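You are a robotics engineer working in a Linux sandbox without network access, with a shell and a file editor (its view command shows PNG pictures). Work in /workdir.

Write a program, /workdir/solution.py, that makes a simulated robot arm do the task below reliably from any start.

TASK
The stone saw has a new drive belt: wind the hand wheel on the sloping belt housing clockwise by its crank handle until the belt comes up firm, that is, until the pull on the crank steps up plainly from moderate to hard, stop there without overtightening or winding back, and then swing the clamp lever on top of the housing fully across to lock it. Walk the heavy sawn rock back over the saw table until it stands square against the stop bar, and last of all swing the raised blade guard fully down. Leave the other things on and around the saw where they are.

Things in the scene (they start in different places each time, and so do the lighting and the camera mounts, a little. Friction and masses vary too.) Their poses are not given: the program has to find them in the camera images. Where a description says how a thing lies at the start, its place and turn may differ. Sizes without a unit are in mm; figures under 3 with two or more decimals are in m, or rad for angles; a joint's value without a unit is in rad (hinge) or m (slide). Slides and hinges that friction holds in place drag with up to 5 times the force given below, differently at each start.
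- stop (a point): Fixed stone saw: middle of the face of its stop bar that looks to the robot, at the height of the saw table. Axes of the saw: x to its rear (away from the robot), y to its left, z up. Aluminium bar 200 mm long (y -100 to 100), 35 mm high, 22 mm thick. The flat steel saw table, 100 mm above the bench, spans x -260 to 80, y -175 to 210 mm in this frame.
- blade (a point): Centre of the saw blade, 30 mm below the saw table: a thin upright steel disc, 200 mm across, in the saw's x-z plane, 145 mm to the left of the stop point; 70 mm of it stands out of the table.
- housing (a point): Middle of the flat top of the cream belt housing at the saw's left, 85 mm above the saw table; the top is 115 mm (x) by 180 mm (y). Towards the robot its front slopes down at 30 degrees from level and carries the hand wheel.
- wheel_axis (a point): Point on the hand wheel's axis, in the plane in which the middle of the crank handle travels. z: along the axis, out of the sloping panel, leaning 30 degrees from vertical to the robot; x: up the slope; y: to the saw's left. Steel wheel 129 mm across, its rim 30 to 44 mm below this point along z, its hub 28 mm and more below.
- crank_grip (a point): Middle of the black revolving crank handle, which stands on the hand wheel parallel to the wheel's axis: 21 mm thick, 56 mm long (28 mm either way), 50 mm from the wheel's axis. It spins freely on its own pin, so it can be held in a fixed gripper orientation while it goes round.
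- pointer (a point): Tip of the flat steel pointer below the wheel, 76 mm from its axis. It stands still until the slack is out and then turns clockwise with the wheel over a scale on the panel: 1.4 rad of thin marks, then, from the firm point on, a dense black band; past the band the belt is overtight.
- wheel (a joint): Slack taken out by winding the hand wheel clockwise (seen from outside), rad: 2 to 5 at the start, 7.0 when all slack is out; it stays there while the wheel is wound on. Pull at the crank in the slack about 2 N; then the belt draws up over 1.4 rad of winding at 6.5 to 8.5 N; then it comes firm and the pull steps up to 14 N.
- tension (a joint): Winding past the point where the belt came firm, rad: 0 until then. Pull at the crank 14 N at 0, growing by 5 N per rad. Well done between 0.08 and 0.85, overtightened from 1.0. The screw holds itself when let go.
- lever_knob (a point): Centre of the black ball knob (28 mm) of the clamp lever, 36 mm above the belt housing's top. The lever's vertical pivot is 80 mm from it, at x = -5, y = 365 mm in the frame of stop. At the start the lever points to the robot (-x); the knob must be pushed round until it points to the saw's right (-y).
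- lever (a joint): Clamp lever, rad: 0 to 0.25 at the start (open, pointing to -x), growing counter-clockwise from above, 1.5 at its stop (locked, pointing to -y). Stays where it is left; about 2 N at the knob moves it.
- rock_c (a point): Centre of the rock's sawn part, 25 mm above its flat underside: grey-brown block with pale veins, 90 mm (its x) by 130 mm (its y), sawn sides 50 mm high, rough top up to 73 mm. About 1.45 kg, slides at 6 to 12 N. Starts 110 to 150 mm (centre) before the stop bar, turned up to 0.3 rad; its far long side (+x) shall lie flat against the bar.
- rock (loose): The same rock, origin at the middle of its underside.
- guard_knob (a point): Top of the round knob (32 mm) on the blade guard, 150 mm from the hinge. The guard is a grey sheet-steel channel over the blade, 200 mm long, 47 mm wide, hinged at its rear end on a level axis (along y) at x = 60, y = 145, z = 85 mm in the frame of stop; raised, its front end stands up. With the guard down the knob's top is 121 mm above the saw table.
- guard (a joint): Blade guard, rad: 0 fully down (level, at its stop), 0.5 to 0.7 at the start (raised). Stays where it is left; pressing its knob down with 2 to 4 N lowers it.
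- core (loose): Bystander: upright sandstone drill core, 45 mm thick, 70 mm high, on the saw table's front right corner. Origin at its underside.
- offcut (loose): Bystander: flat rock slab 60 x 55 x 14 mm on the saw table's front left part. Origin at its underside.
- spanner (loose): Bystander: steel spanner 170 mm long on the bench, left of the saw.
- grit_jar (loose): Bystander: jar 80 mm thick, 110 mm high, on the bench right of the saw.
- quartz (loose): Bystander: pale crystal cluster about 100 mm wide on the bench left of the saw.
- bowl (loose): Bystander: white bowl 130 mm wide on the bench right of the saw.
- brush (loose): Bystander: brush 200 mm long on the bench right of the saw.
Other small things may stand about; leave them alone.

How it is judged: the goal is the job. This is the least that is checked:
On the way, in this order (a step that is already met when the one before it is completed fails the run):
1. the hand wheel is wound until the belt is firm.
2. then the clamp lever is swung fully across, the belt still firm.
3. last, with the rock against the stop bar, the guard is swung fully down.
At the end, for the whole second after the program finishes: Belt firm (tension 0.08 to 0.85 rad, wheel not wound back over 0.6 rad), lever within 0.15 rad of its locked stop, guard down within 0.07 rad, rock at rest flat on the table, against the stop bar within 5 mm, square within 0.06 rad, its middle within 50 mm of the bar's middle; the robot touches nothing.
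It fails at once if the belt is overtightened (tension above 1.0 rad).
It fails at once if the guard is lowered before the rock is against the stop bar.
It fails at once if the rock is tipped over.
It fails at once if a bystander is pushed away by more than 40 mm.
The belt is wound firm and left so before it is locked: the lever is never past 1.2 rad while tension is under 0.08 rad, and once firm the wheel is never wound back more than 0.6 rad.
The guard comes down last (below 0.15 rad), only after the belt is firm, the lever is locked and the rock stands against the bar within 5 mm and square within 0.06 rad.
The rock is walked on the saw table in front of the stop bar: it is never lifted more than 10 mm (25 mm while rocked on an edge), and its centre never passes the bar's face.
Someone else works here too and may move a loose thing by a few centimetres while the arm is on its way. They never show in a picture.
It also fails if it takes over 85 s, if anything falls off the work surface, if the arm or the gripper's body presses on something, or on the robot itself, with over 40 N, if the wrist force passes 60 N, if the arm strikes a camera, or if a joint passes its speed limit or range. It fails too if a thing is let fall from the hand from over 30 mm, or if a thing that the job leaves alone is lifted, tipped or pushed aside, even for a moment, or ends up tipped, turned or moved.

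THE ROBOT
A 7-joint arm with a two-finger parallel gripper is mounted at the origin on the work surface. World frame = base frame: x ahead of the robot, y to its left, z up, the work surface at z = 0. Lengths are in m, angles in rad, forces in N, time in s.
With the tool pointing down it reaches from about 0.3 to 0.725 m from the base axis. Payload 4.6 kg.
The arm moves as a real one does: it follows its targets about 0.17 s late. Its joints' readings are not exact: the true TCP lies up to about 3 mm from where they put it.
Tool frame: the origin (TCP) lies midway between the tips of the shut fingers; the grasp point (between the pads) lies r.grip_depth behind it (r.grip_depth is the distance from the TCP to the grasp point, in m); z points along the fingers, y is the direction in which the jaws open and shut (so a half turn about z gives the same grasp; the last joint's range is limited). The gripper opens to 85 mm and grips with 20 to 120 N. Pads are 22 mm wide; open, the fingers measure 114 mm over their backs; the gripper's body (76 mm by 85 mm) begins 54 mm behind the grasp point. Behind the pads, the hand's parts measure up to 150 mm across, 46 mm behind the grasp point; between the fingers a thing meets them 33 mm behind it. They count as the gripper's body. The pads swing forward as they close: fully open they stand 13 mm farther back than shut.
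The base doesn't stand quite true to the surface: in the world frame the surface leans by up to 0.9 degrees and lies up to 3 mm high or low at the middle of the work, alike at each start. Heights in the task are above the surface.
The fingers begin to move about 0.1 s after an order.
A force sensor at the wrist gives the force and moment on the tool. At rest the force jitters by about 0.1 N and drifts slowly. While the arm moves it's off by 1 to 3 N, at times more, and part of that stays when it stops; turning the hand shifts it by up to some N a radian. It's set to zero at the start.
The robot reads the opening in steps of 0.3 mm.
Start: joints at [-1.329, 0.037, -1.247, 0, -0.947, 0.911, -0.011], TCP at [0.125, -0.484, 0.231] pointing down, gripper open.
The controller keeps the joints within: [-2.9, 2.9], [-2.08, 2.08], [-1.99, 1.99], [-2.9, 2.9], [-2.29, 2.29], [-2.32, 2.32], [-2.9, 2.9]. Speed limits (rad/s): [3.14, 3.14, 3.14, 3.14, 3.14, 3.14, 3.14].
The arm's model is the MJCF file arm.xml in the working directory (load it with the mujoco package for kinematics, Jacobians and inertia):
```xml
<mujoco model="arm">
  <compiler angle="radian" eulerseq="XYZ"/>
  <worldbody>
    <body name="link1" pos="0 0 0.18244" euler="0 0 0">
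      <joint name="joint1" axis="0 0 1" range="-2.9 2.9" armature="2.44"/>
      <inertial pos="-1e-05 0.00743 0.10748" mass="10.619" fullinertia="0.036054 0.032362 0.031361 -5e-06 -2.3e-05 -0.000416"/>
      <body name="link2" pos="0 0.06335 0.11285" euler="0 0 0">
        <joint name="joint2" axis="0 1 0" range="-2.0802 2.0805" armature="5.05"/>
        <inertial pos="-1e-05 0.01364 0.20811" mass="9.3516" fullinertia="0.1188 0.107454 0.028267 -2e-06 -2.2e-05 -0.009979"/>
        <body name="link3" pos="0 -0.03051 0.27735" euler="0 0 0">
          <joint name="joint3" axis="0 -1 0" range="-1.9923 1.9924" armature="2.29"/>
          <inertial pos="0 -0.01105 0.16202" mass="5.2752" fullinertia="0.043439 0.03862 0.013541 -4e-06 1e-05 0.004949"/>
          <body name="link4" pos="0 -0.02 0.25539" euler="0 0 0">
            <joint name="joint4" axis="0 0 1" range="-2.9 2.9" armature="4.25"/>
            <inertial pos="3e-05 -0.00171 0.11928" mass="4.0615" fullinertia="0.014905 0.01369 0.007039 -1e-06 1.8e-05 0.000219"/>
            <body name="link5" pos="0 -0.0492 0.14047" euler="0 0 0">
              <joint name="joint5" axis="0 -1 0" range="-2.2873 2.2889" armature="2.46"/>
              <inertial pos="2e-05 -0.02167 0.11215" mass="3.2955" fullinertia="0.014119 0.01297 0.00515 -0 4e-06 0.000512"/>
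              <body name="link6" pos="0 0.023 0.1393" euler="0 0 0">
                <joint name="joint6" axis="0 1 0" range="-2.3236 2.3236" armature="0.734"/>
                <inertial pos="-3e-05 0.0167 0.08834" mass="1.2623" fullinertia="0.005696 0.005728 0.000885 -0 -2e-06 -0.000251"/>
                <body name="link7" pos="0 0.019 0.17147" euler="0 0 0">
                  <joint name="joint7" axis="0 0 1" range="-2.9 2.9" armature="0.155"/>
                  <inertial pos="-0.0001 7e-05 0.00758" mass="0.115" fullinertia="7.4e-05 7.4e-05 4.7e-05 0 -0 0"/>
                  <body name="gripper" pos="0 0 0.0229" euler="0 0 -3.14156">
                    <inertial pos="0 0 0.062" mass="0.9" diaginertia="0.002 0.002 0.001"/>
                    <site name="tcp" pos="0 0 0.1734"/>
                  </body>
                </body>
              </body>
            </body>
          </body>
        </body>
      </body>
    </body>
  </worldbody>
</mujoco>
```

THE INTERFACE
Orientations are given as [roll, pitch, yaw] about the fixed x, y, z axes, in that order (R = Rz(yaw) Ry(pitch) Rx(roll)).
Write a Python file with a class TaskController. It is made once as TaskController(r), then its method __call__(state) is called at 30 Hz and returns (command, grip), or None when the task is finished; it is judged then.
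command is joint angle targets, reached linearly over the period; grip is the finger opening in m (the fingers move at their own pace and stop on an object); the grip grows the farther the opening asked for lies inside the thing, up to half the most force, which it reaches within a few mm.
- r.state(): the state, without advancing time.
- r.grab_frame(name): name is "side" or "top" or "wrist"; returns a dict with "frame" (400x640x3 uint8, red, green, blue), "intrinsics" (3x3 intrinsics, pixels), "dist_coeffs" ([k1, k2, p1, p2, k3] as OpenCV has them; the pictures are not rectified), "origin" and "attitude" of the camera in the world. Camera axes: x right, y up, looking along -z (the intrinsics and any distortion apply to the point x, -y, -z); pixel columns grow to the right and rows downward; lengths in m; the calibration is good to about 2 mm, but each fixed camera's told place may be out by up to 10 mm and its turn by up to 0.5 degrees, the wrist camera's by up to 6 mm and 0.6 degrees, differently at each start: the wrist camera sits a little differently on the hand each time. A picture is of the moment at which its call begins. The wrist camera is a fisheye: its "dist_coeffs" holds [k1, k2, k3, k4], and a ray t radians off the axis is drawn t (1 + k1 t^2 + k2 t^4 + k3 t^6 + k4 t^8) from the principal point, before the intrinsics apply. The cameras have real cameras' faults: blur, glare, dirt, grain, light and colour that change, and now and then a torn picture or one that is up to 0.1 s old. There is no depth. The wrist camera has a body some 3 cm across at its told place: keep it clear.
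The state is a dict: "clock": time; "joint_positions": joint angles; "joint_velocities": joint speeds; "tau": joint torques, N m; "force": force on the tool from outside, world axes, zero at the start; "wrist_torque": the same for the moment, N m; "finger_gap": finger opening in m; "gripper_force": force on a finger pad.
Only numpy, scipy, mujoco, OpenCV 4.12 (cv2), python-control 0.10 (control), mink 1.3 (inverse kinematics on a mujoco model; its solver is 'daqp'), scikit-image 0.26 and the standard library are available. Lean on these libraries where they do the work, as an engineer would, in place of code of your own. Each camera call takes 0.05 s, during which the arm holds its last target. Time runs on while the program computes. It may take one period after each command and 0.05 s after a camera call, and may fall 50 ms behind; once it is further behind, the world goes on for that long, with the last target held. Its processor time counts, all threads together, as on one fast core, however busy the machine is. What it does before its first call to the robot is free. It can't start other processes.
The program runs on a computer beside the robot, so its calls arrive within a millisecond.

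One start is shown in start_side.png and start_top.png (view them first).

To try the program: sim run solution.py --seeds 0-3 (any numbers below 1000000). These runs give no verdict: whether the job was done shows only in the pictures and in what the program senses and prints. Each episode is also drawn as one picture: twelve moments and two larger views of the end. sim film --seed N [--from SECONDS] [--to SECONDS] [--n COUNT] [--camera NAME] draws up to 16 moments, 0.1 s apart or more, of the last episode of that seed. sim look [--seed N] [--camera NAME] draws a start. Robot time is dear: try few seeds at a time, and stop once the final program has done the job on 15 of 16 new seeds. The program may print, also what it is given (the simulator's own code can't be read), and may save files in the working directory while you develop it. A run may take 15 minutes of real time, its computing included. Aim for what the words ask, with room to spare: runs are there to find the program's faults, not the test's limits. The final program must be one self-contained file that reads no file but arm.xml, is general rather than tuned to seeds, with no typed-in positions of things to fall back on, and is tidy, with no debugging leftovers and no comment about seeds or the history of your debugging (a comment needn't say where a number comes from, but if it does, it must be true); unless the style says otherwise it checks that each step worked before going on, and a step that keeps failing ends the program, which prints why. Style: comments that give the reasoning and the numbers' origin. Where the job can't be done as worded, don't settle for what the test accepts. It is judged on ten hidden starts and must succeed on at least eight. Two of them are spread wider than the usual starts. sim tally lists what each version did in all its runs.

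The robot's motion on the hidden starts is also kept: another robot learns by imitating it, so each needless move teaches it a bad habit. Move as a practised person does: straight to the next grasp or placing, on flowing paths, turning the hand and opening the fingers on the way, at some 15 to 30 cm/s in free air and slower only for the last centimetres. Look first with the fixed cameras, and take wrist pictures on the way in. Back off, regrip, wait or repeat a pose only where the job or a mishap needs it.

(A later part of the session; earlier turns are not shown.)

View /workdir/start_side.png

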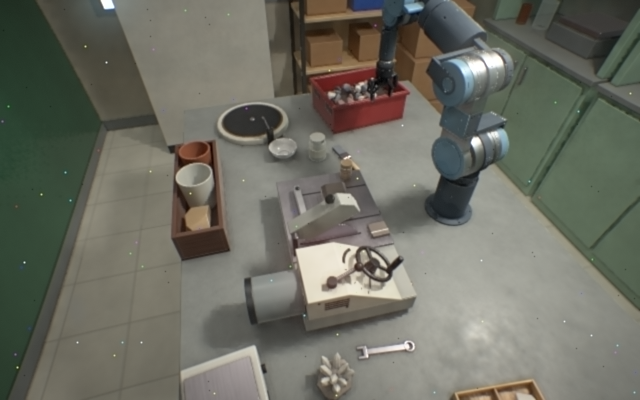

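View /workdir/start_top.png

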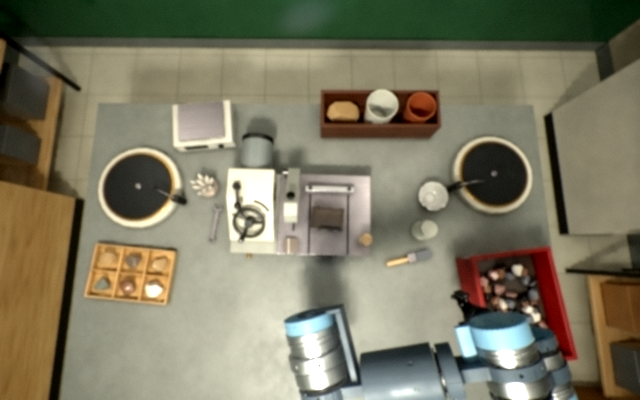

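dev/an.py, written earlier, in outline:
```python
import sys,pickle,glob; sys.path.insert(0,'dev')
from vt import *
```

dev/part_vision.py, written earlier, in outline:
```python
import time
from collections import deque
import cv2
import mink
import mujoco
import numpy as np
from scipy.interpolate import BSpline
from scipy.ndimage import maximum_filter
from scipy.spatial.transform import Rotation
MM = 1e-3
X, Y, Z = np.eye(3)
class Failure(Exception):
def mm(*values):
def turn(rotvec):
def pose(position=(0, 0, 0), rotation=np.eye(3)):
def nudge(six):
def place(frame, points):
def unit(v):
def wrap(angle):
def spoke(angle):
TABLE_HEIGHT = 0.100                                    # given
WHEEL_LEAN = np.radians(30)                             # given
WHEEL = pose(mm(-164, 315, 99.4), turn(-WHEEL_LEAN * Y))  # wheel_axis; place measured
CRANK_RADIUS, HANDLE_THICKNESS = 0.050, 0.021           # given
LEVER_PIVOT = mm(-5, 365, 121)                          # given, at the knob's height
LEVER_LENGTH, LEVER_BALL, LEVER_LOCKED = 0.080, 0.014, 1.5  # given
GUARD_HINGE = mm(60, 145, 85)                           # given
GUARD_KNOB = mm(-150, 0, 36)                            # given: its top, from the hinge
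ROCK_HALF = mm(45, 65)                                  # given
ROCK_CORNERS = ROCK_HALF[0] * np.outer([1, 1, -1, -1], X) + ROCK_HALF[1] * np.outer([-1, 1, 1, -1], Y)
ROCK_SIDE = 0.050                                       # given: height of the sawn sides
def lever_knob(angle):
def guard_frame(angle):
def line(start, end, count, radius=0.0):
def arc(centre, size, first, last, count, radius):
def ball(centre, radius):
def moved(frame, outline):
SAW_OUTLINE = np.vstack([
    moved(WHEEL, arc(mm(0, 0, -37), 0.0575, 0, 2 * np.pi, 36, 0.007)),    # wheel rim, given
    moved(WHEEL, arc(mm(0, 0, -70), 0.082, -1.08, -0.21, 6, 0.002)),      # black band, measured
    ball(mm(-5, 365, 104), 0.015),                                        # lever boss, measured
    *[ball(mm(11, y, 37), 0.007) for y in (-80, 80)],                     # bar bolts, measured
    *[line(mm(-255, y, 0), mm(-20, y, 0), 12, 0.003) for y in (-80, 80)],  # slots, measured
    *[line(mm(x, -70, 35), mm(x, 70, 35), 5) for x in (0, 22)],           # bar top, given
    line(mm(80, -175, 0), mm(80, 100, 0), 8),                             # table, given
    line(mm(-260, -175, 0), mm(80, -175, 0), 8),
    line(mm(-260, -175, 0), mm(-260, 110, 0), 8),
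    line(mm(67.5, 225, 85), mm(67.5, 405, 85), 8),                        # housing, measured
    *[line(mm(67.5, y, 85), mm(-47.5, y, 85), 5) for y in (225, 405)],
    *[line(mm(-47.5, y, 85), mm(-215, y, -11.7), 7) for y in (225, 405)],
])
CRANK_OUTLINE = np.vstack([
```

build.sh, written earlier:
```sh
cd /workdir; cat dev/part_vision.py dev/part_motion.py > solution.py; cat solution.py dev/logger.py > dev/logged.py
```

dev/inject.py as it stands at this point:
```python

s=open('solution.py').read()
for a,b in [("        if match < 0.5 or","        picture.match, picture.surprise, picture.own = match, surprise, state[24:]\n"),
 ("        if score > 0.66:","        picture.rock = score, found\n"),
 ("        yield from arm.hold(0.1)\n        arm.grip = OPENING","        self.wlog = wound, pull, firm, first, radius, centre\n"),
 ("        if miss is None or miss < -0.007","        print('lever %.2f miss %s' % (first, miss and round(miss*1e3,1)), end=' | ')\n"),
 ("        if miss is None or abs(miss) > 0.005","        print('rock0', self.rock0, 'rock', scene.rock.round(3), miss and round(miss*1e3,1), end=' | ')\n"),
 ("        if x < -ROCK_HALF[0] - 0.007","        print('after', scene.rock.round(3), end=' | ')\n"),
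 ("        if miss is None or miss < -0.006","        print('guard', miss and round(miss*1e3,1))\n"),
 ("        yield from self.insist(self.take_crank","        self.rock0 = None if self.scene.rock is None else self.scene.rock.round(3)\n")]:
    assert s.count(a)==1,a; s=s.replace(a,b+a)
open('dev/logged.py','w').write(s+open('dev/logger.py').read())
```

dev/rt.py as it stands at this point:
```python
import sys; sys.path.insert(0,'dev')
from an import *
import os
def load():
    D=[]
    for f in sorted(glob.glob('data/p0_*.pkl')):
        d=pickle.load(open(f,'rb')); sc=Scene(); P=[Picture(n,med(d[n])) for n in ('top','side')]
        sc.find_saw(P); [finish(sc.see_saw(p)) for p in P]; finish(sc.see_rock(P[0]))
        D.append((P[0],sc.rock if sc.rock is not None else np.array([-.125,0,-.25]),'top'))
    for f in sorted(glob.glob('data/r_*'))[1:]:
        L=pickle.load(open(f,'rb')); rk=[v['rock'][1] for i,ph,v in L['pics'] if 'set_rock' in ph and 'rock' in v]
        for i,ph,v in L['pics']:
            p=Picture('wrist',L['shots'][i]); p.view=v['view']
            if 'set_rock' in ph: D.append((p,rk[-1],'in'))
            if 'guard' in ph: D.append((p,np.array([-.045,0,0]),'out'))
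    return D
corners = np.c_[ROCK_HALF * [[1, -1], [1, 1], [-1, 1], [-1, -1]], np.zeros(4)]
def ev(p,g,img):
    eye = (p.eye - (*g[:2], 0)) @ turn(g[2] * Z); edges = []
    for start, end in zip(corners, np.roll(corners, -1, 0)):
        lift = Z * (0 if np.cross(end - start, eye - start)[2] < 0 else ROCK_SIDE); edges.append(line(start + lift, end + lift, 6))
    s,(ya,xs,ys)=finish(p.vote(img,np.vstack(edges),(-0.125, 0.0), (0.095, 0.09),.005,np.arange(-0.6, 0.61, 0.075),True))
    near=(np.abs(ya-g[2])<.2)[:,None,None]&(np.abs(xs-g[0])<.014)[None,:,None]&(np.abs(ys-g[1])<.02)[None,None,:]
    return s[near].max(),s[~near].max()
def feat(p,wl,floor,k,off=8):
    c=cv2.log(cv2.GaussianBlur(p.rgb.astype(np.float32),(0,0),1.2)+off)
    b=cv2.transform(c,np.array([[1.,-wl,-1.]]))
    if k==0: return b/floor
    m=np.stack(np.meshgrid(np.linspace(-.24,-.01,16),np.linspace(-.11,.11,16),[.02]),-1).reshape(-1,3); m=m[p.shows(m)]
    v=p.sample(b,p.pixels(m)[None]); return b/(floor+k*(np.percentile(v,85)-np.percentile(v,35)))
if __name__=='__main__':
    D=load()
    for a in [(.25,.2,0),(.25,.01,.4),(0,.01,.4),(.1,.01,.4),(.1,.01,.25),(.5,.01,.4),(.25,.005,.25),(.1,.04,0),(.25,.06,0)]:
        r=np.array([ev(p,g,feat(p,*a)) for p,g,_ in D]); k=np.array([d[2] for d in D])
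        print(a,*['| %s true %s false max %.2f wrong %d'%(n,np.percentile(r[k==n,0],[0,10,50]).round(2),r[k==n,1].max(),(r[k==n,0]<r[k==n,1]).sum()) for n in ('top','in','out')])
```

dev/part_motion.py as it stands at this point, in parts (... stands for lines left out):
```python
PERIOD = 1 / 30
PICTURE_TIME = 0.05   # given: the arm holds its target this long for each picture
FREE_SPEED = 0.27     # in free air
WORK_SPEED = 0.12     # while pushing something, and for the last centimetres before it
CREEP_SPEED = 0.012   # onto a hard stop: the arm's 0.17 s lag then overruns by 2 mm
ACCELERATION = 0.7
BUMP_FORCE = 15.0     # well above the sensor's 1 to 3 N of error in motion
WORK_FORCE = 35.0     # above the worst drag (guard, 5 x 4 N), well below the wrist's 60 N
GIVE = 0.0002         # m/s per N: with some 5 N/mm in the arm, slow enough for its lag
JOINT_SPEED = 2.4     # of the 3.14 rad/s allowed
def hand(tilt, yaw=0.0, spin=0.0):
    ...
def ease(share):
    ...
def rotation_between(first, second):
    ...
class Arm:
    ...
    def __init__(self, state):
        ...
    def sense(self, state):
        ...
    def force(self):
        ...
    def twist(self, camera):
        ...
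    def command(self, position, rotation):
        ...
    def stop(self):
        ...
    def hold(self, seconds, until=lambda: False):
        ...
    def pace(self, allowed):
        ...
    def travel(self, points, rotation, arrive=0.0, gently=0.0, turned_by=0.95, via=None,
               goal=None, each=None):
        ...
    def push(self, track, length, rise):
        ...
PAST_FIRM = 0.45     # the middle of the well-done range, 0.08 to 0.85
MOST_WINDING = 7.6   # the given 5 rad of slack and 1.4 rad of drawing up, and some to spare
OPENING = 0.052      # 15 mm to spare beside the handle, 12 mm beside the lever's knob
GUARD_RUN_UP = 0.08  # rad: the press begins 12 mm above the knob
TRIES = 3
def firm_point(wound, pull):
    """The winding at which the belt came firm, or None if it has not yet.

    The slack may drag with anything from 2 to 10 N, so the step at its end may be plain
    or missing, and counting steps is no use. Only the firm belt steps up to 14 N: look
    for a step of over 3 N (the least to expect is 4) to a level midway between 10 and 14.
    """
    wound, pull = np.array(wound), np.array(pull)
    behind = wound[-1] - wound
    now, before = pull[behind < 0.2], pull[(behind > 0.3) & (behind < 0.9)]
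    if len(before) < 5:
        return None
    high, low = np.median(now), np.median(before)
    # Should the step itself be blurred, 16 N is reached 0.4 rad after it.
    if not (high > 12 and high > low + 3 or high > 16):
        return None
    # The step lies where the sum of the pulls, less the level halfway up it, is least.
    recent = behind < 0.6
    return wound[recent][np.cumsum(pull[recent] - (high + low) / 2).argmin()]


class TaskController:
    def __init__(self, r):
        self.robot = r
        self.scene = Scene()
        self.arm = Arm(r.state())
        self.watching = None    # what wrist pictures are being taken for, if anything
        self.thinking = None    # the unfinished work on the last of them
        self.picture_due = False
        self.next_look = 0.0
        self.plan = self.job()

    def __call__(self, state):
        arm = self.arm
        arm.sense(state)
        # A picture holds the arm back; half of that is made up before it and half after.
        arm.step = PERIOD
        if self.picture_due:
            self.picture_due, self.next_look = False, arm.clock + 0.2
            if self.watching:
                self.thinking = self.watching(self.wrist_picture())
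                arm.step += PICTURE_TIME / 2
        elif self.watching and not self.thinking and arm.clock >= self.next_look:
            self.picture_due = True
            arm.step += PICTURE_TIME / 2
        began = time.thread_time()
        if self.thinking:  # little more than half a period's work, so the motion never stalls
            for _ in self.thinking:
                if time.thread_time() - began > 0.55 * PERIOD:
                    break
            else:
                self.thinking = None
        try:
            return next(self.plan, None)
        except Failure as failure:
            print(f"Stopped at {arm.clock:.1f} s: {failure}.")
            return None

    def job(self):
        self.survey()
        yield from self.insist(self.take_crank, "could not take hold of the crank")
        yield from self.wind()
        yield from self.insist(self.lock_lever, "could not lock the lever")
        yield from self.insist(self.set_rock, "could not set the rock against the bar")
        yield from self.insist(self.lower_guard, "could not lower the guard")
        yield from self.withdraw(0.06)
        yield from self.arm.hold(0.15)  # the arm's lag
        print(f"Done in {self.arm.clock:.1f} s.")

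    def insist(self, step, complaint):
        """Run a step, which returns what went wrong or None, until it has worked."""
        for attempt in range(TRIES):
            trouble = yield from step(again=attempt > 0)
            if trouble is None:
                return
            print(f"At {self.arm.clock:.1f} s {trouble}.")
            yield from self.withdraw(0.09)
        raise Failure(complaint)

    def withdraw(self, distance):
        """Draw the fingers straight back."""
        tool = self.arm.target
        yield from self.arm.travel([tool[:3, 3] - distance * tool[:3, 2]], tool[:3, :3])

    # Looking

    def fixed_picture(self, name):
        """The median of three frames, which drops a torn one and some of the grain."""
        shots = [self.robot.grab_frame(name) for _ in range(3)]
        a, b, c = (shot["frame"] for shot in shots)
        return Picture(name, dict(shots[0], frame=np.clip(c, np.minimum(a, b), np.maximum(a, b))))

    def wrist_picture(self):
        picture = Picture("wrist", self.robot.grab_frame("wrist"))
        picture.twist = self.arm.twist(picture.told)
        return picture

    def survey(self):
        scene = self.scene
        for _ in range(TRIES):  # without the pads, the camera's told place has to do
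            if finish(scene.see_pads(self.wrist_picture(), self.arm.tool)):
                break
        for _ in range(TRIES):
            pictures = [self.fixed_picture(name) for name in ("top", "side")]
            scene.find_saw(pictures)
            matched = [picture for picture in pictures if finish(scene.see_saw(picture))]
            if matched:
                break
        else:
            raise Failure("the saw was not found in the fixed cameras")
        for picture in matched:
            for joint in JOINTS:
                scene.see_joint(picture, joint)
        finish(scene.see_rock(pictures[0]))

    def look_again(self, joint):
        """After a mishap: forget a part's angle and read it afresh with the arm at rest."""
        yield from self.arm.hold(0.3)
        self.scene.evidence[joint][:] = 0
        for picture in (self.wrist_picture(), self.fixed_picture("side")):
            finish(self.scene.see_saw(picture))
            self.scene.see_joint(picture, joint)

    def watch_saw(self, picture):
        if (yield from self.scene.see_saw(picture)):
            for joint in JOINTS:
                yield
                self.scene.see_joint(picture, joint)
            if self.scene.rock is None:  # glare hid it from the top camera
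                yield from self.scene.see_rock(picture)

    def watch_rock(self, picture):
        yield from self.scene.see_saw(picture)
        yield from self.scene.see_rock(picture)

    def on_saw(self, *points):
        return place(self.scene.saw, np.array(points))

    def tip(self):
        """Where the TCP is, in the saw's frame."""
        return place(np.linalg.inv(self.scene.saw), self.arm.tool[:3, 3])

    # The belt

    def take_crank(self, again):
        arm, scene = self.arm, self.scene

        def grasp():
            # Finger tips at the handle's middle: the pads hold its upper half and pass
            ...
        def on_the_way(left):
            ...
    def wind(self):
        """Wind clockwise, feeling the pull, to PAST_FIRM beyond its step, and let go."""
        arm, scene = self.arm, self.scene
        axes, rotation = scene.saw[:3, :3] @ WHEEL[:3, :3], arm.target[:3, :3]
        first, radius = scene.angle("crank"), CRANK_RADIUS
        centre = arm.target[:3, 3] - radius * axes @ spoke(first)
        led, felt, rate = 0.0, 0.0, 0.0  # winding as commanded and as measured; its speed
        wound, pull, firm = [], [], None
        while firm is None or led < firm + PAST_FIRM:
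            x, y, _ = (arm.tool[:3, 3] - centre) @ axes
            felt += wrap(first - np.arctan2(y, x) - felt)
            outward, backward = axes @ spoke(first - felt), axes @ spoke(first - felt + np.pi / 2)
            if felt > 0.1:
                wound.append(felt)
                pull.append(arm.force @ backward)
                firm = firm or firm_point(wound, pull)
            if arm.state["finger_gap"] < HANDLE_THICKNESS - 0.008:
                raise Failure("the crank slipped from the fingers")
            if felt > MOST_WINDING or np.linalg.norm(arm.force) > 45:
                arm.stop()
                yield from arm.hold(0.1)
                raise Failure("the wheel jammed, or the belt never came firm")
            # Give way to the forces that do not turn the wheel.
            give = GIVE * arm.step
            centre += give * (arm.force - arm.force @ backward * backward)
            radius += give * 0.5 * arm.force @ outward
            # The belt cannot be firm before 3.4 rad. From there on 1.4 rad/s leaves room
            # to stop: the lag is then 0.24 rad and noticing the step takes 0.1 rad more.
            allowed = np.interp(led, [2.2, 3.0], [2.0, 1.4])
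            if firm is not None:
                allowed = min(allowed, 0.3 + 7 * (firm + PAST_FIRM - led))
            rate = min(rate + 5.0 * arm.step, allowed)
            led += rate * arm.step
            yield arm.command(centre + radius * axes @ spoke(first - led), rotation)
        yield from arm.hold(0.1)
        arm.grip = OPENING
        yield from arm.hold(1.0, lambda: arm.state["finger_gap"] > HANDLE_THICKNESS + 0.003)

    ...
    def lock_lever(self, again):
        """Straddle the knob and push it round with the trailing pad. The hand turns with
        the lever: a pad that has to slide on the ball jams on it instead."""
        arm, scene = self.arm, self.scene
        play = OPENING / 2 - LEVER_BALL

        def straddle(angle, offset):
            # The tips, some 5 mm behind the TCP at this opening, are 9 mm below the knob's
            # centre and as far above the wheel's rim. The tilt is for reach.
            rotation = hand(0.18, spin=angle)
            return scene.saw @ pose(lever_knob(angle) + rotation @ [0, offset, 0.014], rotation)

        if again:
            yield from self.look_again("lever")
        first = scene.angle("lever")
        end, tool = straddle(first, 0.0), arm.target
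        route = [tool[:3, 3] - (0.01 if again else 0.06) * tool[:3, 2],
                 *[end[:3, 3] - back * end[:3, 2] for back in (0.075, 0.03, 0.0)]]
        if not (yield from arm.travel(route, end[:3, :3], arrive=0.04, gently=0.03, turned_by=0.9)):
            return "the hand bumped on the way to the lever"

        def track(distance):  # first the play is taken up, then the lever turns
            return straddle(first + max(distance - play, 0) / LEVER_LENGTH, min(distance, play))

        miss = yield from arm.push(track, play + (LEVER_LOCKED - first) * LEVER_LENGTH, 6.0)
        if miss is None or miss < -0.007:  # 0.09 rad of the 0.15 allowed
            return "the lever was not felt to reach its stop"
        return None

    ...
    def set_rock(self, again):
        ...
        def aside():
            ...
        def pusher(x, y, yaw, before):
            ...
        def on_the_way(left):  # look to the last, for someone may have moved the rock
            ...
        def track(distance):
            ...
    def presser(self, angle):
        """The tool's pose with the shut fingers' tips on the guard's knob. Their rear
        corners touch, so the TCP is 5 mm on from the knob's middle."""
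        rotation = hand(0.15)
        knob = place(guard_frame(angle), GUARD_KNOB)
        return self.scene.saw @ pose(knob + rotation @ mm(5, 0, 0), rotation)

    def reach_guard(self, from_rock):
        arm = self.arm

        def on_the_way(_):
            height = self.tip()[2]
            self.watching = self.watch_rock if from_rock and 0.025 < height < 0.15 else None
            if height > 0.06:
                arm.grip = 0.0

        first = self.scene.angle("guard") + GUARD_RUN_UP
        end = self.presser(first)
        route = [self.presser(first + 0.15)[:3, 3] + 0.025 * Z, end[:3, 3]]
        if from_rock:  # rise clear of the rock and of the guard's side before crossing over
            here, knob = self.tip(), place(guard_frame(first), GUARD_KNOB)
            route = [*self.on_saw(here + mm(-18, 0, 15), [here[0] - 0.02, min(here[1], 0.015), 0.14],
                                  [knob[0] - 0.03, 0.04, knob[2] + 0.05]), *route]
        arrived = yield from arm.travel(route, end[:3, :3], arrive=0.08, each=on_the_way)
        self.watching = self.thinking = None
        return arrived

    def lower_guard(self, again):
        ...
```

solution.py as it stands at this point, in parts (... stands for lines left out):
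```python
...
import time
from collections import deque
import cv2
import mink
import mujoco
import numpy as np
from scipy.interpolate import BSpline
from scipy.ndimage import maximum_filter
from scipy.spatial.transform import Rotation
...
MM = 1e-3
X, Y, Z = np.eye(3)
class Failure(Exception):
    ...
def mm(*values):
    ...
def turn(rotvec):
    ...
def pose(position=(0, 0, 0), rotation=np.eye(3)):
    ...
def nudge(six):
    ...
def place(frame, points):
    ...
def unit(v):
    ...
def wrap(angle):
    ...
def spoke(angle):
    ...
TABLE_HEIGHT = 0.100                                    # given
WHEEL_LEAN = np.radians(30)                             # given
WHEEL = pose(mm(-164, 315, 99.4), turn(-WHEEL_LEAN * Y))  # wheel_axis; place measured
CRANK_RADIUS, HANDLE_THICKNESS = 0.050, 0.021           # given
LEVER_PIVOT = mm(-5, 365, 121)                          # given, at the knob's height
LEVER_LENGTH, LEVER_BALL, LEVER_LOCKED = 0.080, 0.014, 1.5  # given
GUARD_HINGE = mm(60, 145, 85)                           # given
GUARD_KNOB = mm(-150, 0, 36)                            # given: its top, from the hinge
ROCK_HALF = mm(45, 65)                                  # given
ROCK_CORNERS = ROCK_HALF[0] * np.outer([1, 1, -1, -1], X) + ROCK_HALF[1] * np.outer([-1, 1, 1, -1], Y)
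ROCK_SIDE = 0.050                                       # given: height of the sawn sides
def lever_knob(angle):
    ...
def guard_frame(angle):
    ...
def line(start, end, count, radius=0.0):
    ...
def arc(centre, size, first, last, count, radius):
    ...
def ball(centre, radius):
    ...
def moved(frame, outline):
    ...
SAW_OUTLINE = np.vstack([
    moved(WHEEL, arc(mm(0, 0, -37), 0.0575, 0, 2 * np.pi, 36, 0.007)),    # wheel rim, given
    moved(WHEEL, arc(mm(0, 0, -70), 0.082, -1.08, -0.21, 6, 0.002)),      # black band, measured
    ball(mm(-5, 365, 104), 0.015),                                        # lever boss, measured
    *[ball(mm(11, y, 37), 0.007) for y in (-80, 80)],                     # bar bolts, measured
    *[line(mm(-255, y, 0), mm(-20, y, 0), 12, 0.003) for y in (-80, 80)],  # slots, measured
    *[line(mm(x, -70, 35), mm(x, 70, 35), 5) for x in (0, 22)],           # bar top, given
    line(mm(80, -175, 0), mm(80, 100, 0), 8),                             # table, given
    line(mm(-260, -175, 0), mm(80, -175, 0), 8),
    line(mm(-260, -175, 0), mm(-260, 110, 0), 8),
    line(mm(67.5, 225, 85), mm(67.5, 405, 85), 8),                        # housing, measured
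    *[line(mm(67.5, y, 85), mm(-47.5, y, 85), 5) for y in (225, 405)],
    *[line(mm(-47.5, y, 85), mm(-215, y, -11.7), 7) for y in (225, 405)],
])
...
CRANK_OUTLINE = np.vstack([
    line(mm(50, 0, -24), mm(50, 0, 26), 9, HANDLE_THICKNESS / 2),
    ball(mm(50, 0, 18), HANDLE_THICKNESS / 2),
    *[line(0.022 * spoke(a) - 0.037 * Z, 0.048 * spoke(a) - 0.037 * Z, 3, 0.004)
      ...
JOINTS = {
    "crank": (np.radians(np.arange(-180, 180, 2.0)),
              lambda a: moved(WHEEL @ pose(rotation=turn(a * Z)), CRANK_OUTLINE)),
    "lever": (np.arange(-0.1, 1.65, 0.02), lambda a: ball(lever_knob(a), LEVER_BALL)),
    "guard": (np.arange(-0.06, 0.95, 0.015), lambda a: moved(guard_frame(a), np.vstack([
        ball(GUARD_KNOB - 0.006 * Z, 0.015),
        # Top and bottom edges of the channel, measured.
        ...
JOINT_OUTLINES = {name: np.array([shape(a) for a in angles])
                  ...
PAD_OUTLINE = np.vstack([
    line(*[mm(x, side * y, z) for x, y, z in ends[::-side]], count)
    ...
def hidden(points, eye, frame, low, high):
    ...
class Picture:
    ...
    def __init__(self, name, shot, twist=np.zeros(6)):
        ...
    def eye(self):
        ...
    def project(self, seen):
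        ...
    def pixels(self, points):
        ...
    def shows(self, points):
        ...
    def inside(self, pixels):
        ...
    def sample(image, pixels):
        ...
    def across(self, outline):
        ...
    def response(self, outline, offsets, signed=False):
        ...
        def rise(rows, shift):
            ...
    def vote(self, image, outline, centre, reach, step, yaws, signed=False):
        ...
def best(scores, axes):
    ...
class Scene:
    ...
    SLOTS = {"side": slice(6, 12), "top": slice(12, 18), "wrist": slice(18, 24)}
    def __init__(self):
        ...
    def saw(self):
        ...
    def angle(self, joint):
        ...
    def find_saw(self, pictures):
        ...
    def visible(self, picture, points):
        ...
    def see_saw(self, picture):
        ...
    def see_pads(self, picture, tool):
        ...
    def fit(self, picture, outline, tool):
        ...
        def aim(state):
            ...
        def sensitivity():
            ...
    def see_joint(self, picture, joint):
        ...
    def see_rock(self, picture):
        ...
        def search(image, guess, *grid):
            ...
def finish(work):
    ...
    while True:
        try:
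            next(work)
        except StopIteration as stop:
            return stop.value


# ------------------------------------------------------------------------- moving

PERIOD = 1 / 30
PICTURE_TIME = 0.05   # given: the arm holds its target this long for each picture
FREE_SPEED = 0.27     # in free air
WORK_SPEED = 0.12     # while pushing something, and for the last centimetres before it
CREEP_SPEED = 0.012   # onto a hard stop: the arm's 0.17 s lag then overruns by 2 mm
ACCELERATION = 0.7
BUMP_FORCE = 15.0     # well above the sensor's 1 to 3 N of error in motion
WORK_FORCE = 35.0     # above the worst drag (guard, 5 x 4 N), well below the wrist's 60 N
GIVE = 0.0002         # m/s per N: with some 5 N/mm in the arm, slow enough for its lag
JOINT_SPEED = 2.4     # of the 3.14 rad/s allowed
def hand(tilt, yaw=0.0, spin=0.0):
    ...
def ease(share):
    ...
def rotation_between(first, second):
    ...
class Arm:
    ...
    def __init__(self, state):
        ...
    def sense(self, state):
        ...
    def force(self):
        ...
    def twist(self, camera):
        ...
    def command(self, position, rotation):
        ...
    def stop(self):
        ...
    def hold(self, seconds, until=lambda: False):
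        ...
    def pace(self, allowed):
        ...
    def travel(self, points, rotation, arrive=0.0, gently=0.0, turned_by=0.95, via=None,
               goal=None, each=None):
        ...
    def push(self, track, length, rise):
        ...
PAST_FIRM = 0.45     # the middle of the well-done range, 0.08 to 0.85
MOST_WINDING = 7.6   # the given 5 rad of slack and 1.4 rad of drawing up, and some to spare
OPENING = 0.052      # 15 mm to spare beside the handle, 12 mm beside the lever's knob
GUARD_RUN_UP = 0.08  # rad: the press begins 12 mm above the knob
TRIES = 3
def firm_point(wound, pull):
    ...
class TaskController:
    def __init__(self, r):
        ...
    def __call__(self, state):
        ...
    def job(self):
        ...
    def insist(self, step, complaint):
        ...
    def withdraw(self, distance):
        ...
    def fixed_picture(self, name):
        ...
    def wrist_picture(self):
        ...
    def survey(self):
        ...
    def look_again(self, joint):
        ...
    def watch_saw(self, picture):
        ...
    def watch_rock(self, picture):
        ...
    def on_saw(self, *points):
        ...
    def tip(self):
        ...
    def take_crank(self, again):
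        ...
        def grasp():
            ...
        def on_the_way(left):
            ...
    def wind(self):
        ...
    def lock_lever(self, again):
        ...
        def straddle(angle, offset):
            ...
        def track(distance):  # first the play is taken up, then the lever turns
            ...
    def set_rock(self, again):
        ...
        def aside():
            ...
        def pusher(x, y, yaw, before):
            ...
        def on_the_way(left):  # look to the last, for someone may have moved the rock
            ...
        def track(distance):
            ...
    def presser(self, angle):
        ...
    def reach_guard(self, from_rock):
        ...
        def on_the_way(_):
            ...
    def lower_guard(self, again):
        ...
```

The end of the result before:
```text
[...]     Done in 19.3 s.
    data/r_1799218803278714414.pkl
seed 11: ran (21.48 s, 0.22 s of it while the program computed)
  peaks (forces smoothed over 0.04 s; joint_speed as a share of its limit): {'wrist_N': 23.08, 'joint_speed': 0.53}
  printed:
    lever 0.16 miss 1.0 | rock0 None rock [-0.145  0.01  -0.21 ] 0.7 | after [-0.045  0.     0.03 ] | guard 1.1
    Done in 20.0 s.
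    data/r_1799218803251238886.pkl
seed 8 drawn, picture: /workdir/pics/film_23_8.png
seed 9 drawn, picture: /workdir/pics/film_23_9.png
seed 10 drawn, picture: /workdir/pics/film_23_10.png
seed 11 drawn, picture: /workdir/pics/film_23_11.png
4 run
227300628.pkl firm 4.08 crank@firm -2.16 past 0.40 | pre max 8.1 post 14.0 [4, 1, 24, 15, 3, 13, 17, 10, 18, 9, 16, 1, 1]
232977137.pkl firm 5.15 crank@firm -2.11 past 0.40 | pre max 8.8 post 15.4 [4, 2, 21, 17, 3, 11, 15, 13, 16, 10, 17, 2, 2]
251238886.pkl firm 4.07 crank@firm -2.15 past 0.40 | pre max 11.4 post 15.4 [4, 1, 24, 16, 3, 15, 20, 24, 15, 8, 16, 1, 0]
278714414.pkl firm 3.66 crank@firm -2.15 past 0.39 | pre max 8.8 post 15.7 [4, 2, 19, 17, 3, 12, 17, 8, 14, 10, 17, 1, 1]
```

```bash
cd /workdir; python - <<'E'
import sys; sys.path.insert(0,'dev')
from an import *
for f in sorted(glob.glob('data/r_*'))[-9:]:
    L=pickle.load(open(f,'rb')); m=np.array([[v.get('match',-1),v.get('surprise',-1)] for _,_,v in L['pics']]); print(f[-13:],m[:,0].round(2),m[:,1].max().round(1),np.array([v['rock'][0] for _,_,v in L['pics'] if 'rock' in v]).round(2))
# how well does a wrongly placed model match?
import part_vision, re
src=open('dev/logged.py').read().split('# ------------------------------------------------------------------------- moving')[0]; G={}; exec(src,G); M=[]
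for f in sorted(glob.glob('data/p0_*.pkl')):
    d=pickle.load(open(f,'rb')); sc=G['Scene'](); P=[G['Picture'](n,med(d[n])) for n in ('top','side')]; sc.find_saw(P); b=sc.base
    for k in range(4):
        for p in P:
            sc=G['Scene'](); sc.base=b@pose(.07*spoke(k*1.57+.5),turn(.1*Z)); finish(sc.see_saw(p)); M.append(p.match)
print('false',np.percentile(M,[50,90,100]))
E
```

View /tmp/a.png

```text
224010031.pkl [1.   0.73 0.78 0.74 0.82 0.78 0.91 0.93 0.84 0.83 0.82 0.85 0.8  0.8  0.88 0.88 0.66] 3.5 [0.18 0.15 0.18 0.16 0.2  0.28 0.15 0.23]
237239428.pkl [1.   0.86 0.88 0.86 0.91 0.91 0.85 0.88 0.91 0.91 0.94 0.92 0.81 0.8  0.85 0.94 0.91] 3.3 [0.15 0.29 0.34 0.29 0.45 0.38 0.29 0.33]
244275558.pkl [1.   0.88 0.9  0.84 0.92 0.9  0.93 0.92 0.89 0.93 0.93 0.87 0.84 0.74 0.88 0.89 0.89] 4.6 [0.18 0.34 0.28 0.4  0.47 0.55 0.25 0.44]
245019918.pkl [0.96 0.91 0.85 0.88 0.93 0.94 0.93 0.95 0.91 0.75 0.88 0.81 0.79 0.7  0.92 0.93 0.91] 11.9 [0.14 0.23 0.29 0.2  0.26 0.33 0.28 0.3 ]
284045745.pkl [1.   0.89 0.89 0.86 0.88 0.9  0.91 0.93 0.9  0.9  0.88 0.85 0.82 0.76 0.82 0.92 0.91] 5.3 [0.29 0.31 0.34 0.33 0.43 0.39 0.43 0.38]
227300628.pkl [1.   0.89 0.84 0.86 0.89 0.89 0.92 0.95 0.89 0.85 0.9  0.86 0.74 0.89 0.8  0.92 0.88] 8.1 [0.73 0.99 0.99 0.97 0.99 0.69 0.9  0.76]
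232977137.pkl [1.   0.86 0.91 0.86 0.88 0.93 0.93 0.9  0.92 0.92 0.9  0.84 0.75 0.94 0.87 1.   1.  ] 4.6 [0.78 0.99 0.99 0.99 0.98 0.85 0.97 0.99]
251238886.pkl [1.   0.85 0.85 0.85 0.92 0.94 0.94 0.94 0.91 0.93 0.93 0.87 0.76 0.82 0.75 0.96 0.98] 4.4 [0.98 0.73 0.99 1.   0.99 1.   0.77 0.93 0.97]
278714414.pkl [1.   0.92 0.91 0.83 0.87 0.83 0.92 0.93 0.91 0.89 0.81 0.84 0.7  0.79 0.89 0.94] 4.6 [0.83 1.   0.98 0.98 0.89 1.   1.  ]
false [0.35  0.654 0.893]
```

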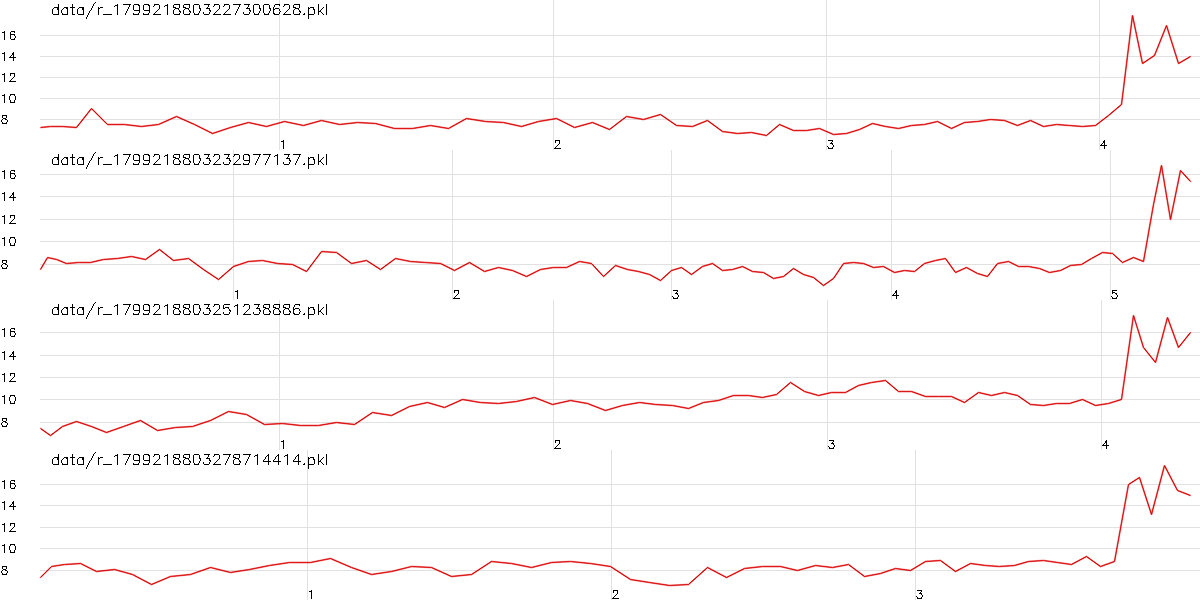

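```bash
cd /workdir; python - <<'E'
def sub(s,a,b):
    assert s.count(a)==1,(s.count(a),a); return s.replace(a,b)
s=open('dev/part_motion.py').read()
s=sub(s,'''    # The belt
''','''    def tilt_to_reach(self, point):
        """The least tilt, from 0.15 rad up, that keeps the elbow bent with the TCP there.

        From arm.xml: the wrist is 0.368 m behind the TCP, and at most 0.81 m from the
        shoulder, which is 0.295 m up. A margin of 50 mm is kept.
        """
        for tilt in np.arange(0.15, 0.46, 0.03):
            if np.linalg.norm(self.on_saw(point - 0.368 * hand(tilt)[:, 2]) - 0.295 * Z) < 0.76:
                break
        return tilt

    # The belt
''')
s=sub(s,"""        play = OPENING / 2 - LEVER_BALL
""","""        play = OPENING / 2 - LEVER_BALL
        tilt = self.tilt_to_reach(lever_knob(LEVER_LOCKED) + mm(12, 0, 50))
""")
s=sub(s,"""rim. The tilt is for reach.
            rotation = hand(0.18, spin=angle)""","""rim.
            rotation = hand(tilt, spin=angle)""")
s=sub(s,"        rotation = hand(0.15)\n","        rotation = hand(self.guard_tilt)\n")
s=sub(s,"""        end = self.presser(first)
""","""        knob = place(guard_frame(first), GUARD_KNOB)
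        self.guard_tilt = self.tilt_to_reach(knob + mm(10, 0, 20))
        end = self.presser(first)
""")
s=sub(s,"here, knob = self.tip(), place(guard_frame(first), GUARD_KNOB)","here = self.tip()")
s=sub(s,"""        self.next_look = 0.0
""","""        self.next_look = 0.0
        self.guard_tilt = None  # chosen on the way to the guard
""")
open('dev/part_motion.py','w').write(s)
E
sh dev/build.sh; python dev/dry.py 40 | grep -v "^err [0-3]\."
cat dev/logged.py - > dev/faults.py <<'E'

_B2 = TaskController
class TaskController(_B2):
    def __init__(s, r):
        super().__init__(r); push, angle, n = s.arm.push, s.scene.angle, [0]
        def short(t, l, rise):
            n[0] += 1
            return (yield from push(t, l - (0.035 if n[0] % 2 else 0), rise))
        s.arm.push = short
        s.scene.angle = lambda j: angle(j) + (2.1 if j == 'crank' and s.arm.clock < 5.2 else 0)
    def set_rock(s, again):
        if not again: s.scene.rock = s.scene.rock + [0.035, 0.02, 0.0]   # as if it had been moved
        return (yield from super().set_rock(again))
E
sim run dev/faults.py --seeds 5 --film;  python dev/an.py | head -3
```

View /tmp/a.png

```text
err 4.7 [ 0.51 -0.03] -0.32 [-0.09 -0.04  0.4 ] [1.35 0.96 0.93 0.72 1.26 2.01 2.4 ] [-1.33 -0.93 -1.94 -0.53 -1.79 -0.28 -0.76] [ 1.22  0.43 -0.8   0.09 -0.88  1.04  1.45]
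[-1.33 -1.07 -1.94 -0.53 -2.09 -0.72 -1.71] [ 1.39  0.76 -0.37  0.32 -0.54  1.37  1.59] [2.21 1.19 1.41 1.06 1.61 2.4  2.4 ]
take_crank/travel {'ring': 44, 'knob': 43}
take_crank/hold {'ring': 36, 'knob': 38}
wind {'guard': 47, 'ring': 30, 'knob': 18}
wind/hold {'ring': 30}
lock_lever/travel {'ring': 21, 'knob': -1}
lock_lever/push/push {'ring': 2, 'knob': -10}
set_rock/travel {'guard': 3, 'core': 5, 'ring': 36, 'knob': -10, 'rock': 24}
set_rock/push/push {'guard': 5, 'core': 1, 'rock': 0}
set_rock/reach_guard/travel {'guard': 19, 'core': 18, 'rock': 0}
lower_guard/push/push {'guard': 0}
withdraw/travel {'guard': 0}
hold {'guard': 0}
seed 5: ran (35.08 s, 0.47 s of it while the program computed)
  peaks (forces smoothed over 0.04 s; joint_speed as a share of its limit): {'wrist_N': 16.43, 'joint_speed': 0.53}
  printed:
    At 7.0 s the fingers missed the handle.
    lever 0.10 miss None | At 16.1 s the lever was not felt to reach its stop.
    lever 1.16 miss -0.6 | rock0 [-0.149 -0.001 -0.315] rock [-0.15  -0.003 -0.27 ] None | At 24.0 s the rock was not felt to meet the bar.
    rock0 [-0.149 -0.001 -0.315] rock [-0.068 -0.001 -0.   ] -0.4 | after [-0.045  0.003 -0.   ] | guard None
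    At 30.0 s the guard was not felt to reach its stop.
    guard 1.4
    Done in 33.6 s.
    data/r_1799218993476506538.pkl
seed 5 drawn, picture: /workdir/pics/film_24_5.png
1 run
[(np.float64(0.0), 'insist/take_crank/travel'), (np.float64(5.03), 'insist/take_crank/hold'), (np.float64(6.96), 'insist/withdraw/travel'), (np.float64(7.69), 'insist/take_crank/look_again/hold'), (np.float64(7.99), 'insist/take_crank/travel'), (np.float64(9.28), 'insist/take_crank/hold'), (np.float64(9.51), 'wind'), (np.float64(12.31), 'wind/hold'), (np.float64(12.58), 'insist/lock_lever/travel'), (np.float64(14.04), 'insist/lock_lever/short/push'), (np.float64(16.08), 'insist/withdraw/travel'), (np.float64(16.81), 'insist/lock_lever/look_again/hold'), (np.float64(17.11), 'insist/lock_lever/travel'), (np.float64(18.14), 'insist/lock_lever/short/push'), (np.float64(19.11), 'insist/set_rock/set_rock/travel'), (np.float64(22.02), 'insist/set_rock/set_rock/short/push'), (np.float64(23.99), 'insist/withdraw/travel'), (np.float64(24.71), 'insist/set_rock/set_rock/travel'), (np.float64(25.51), 'insist/set_rock/set_rock/short/push'), (np.float64(26.44), 'insist/set_rock/set_rock/reach_guard/travel'), (np.float64(28.09), 'insist/lower_guard/short/push'), (np.float64(29.96), 'insist/withdraw/travel'), (np.float64(30.69), 'insist/lower_guard/look_again/hold'), (np.float64(30.99), 'insist/lower_guard/reach_guard/travel'), (np.float64(31.76), 'insist/lower_guard/short/push'), (np.float64(32.86), 'withdraw/travel'), (np.float64(33.46), 'hold'), (np.float64(33.62), '')]
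cpu max [0.043 0.045 0.045 0.045 0.118 0.119 0.152 1.072] dt (array([0.033, 0.083, 0.233, 0.858]), array([902,  24,   3,   1]))
(np.float64(3.892326726327588), np.float64(1.7453292519943295), np.float64(0.050404871708469384), array([0.51 , 0.298, 0.203])) 4.130795168223845
```

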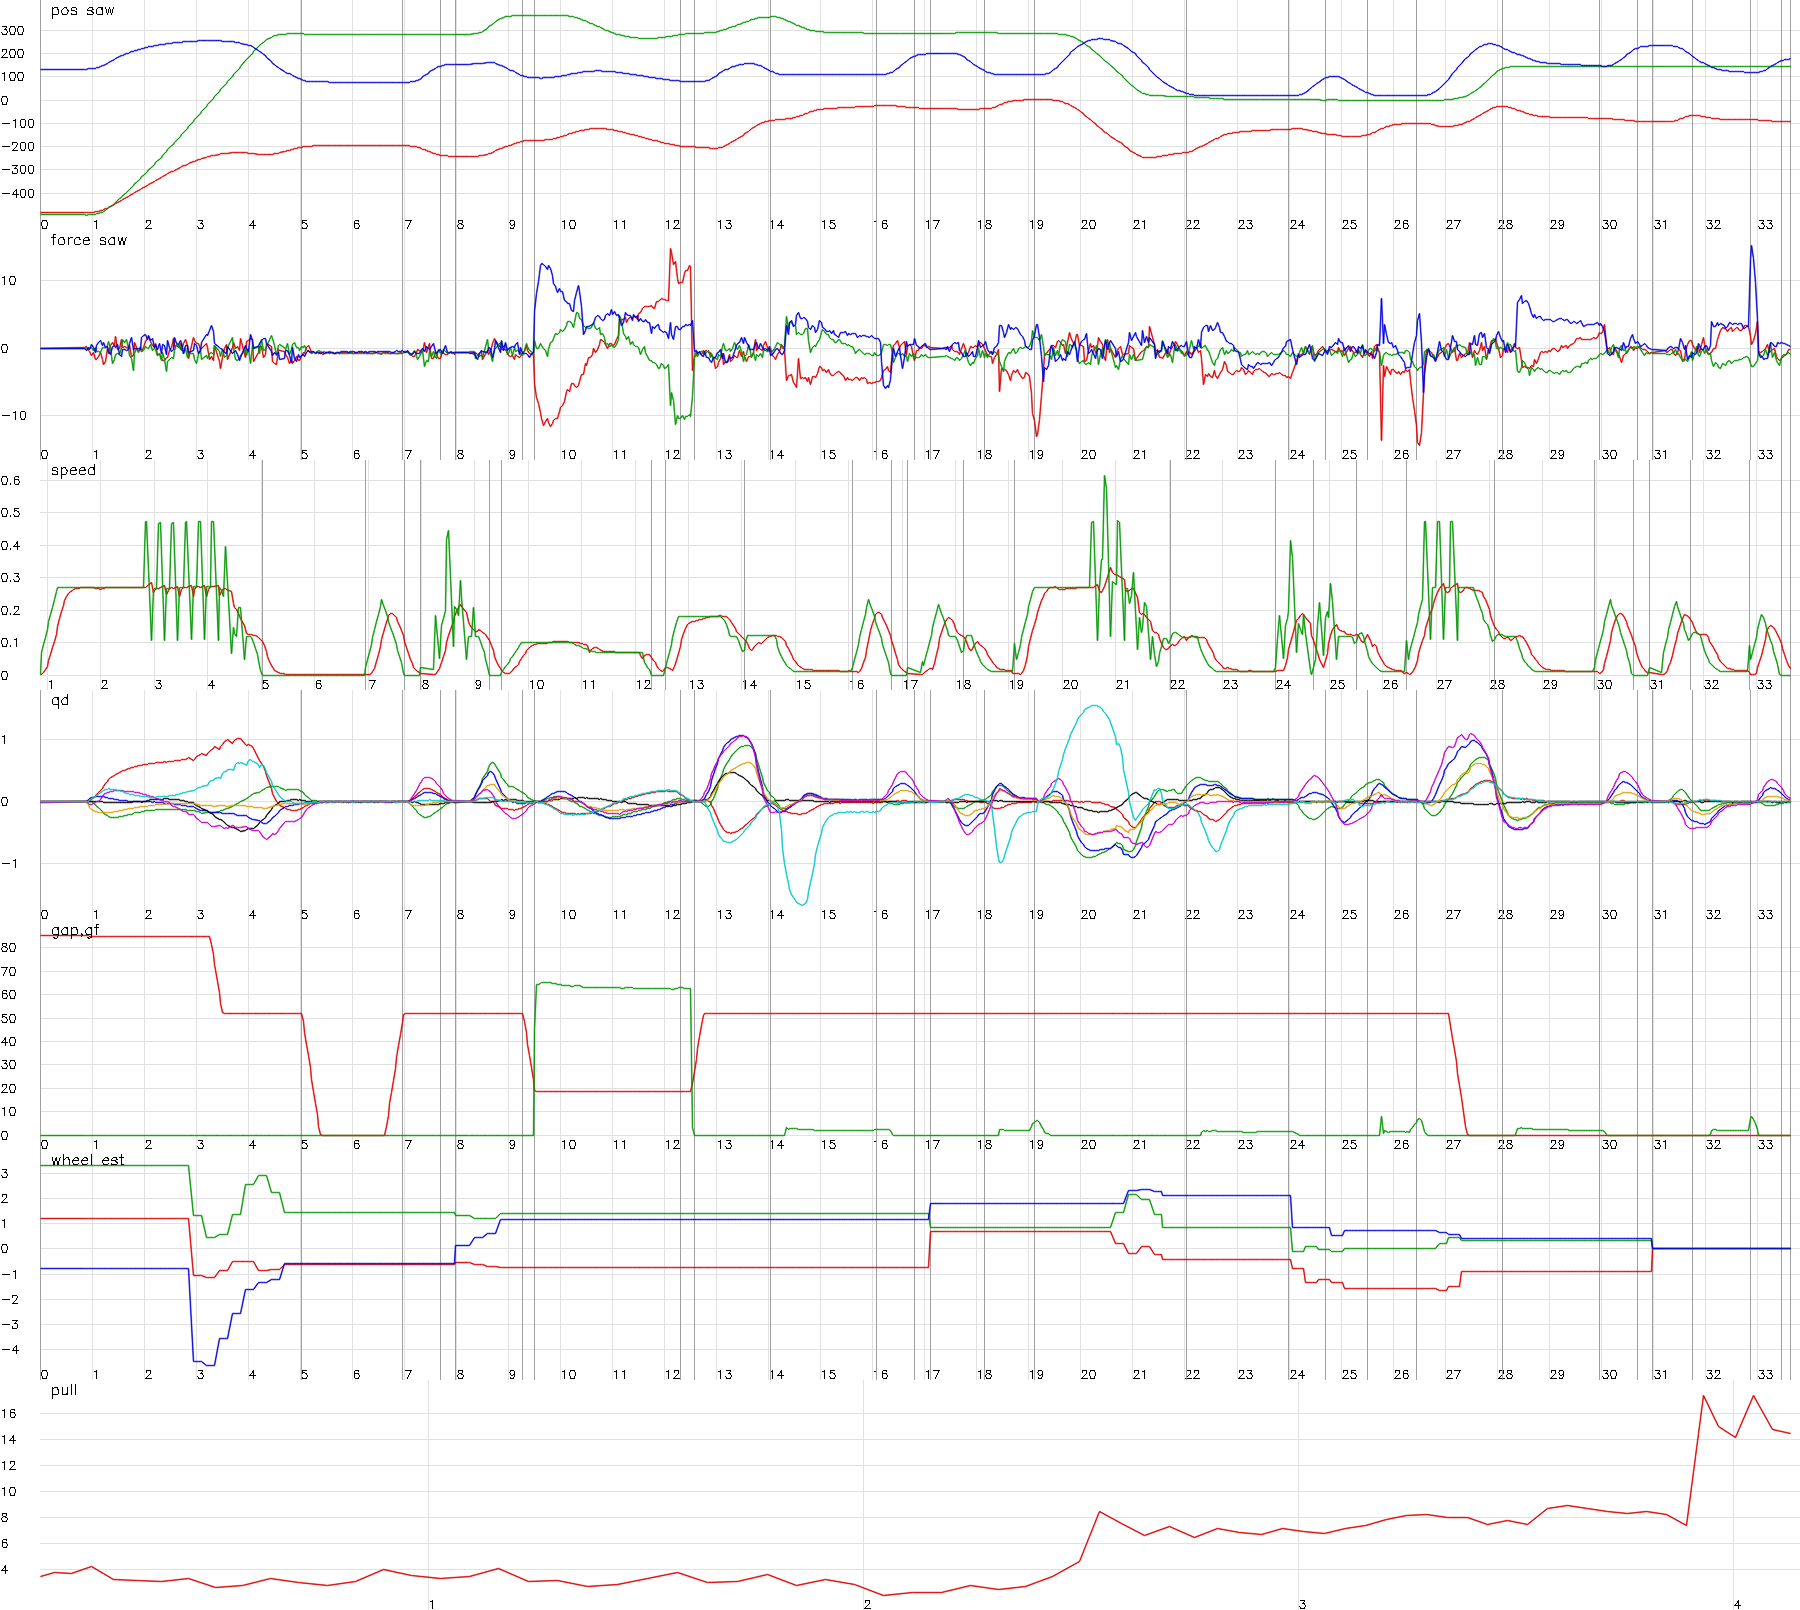

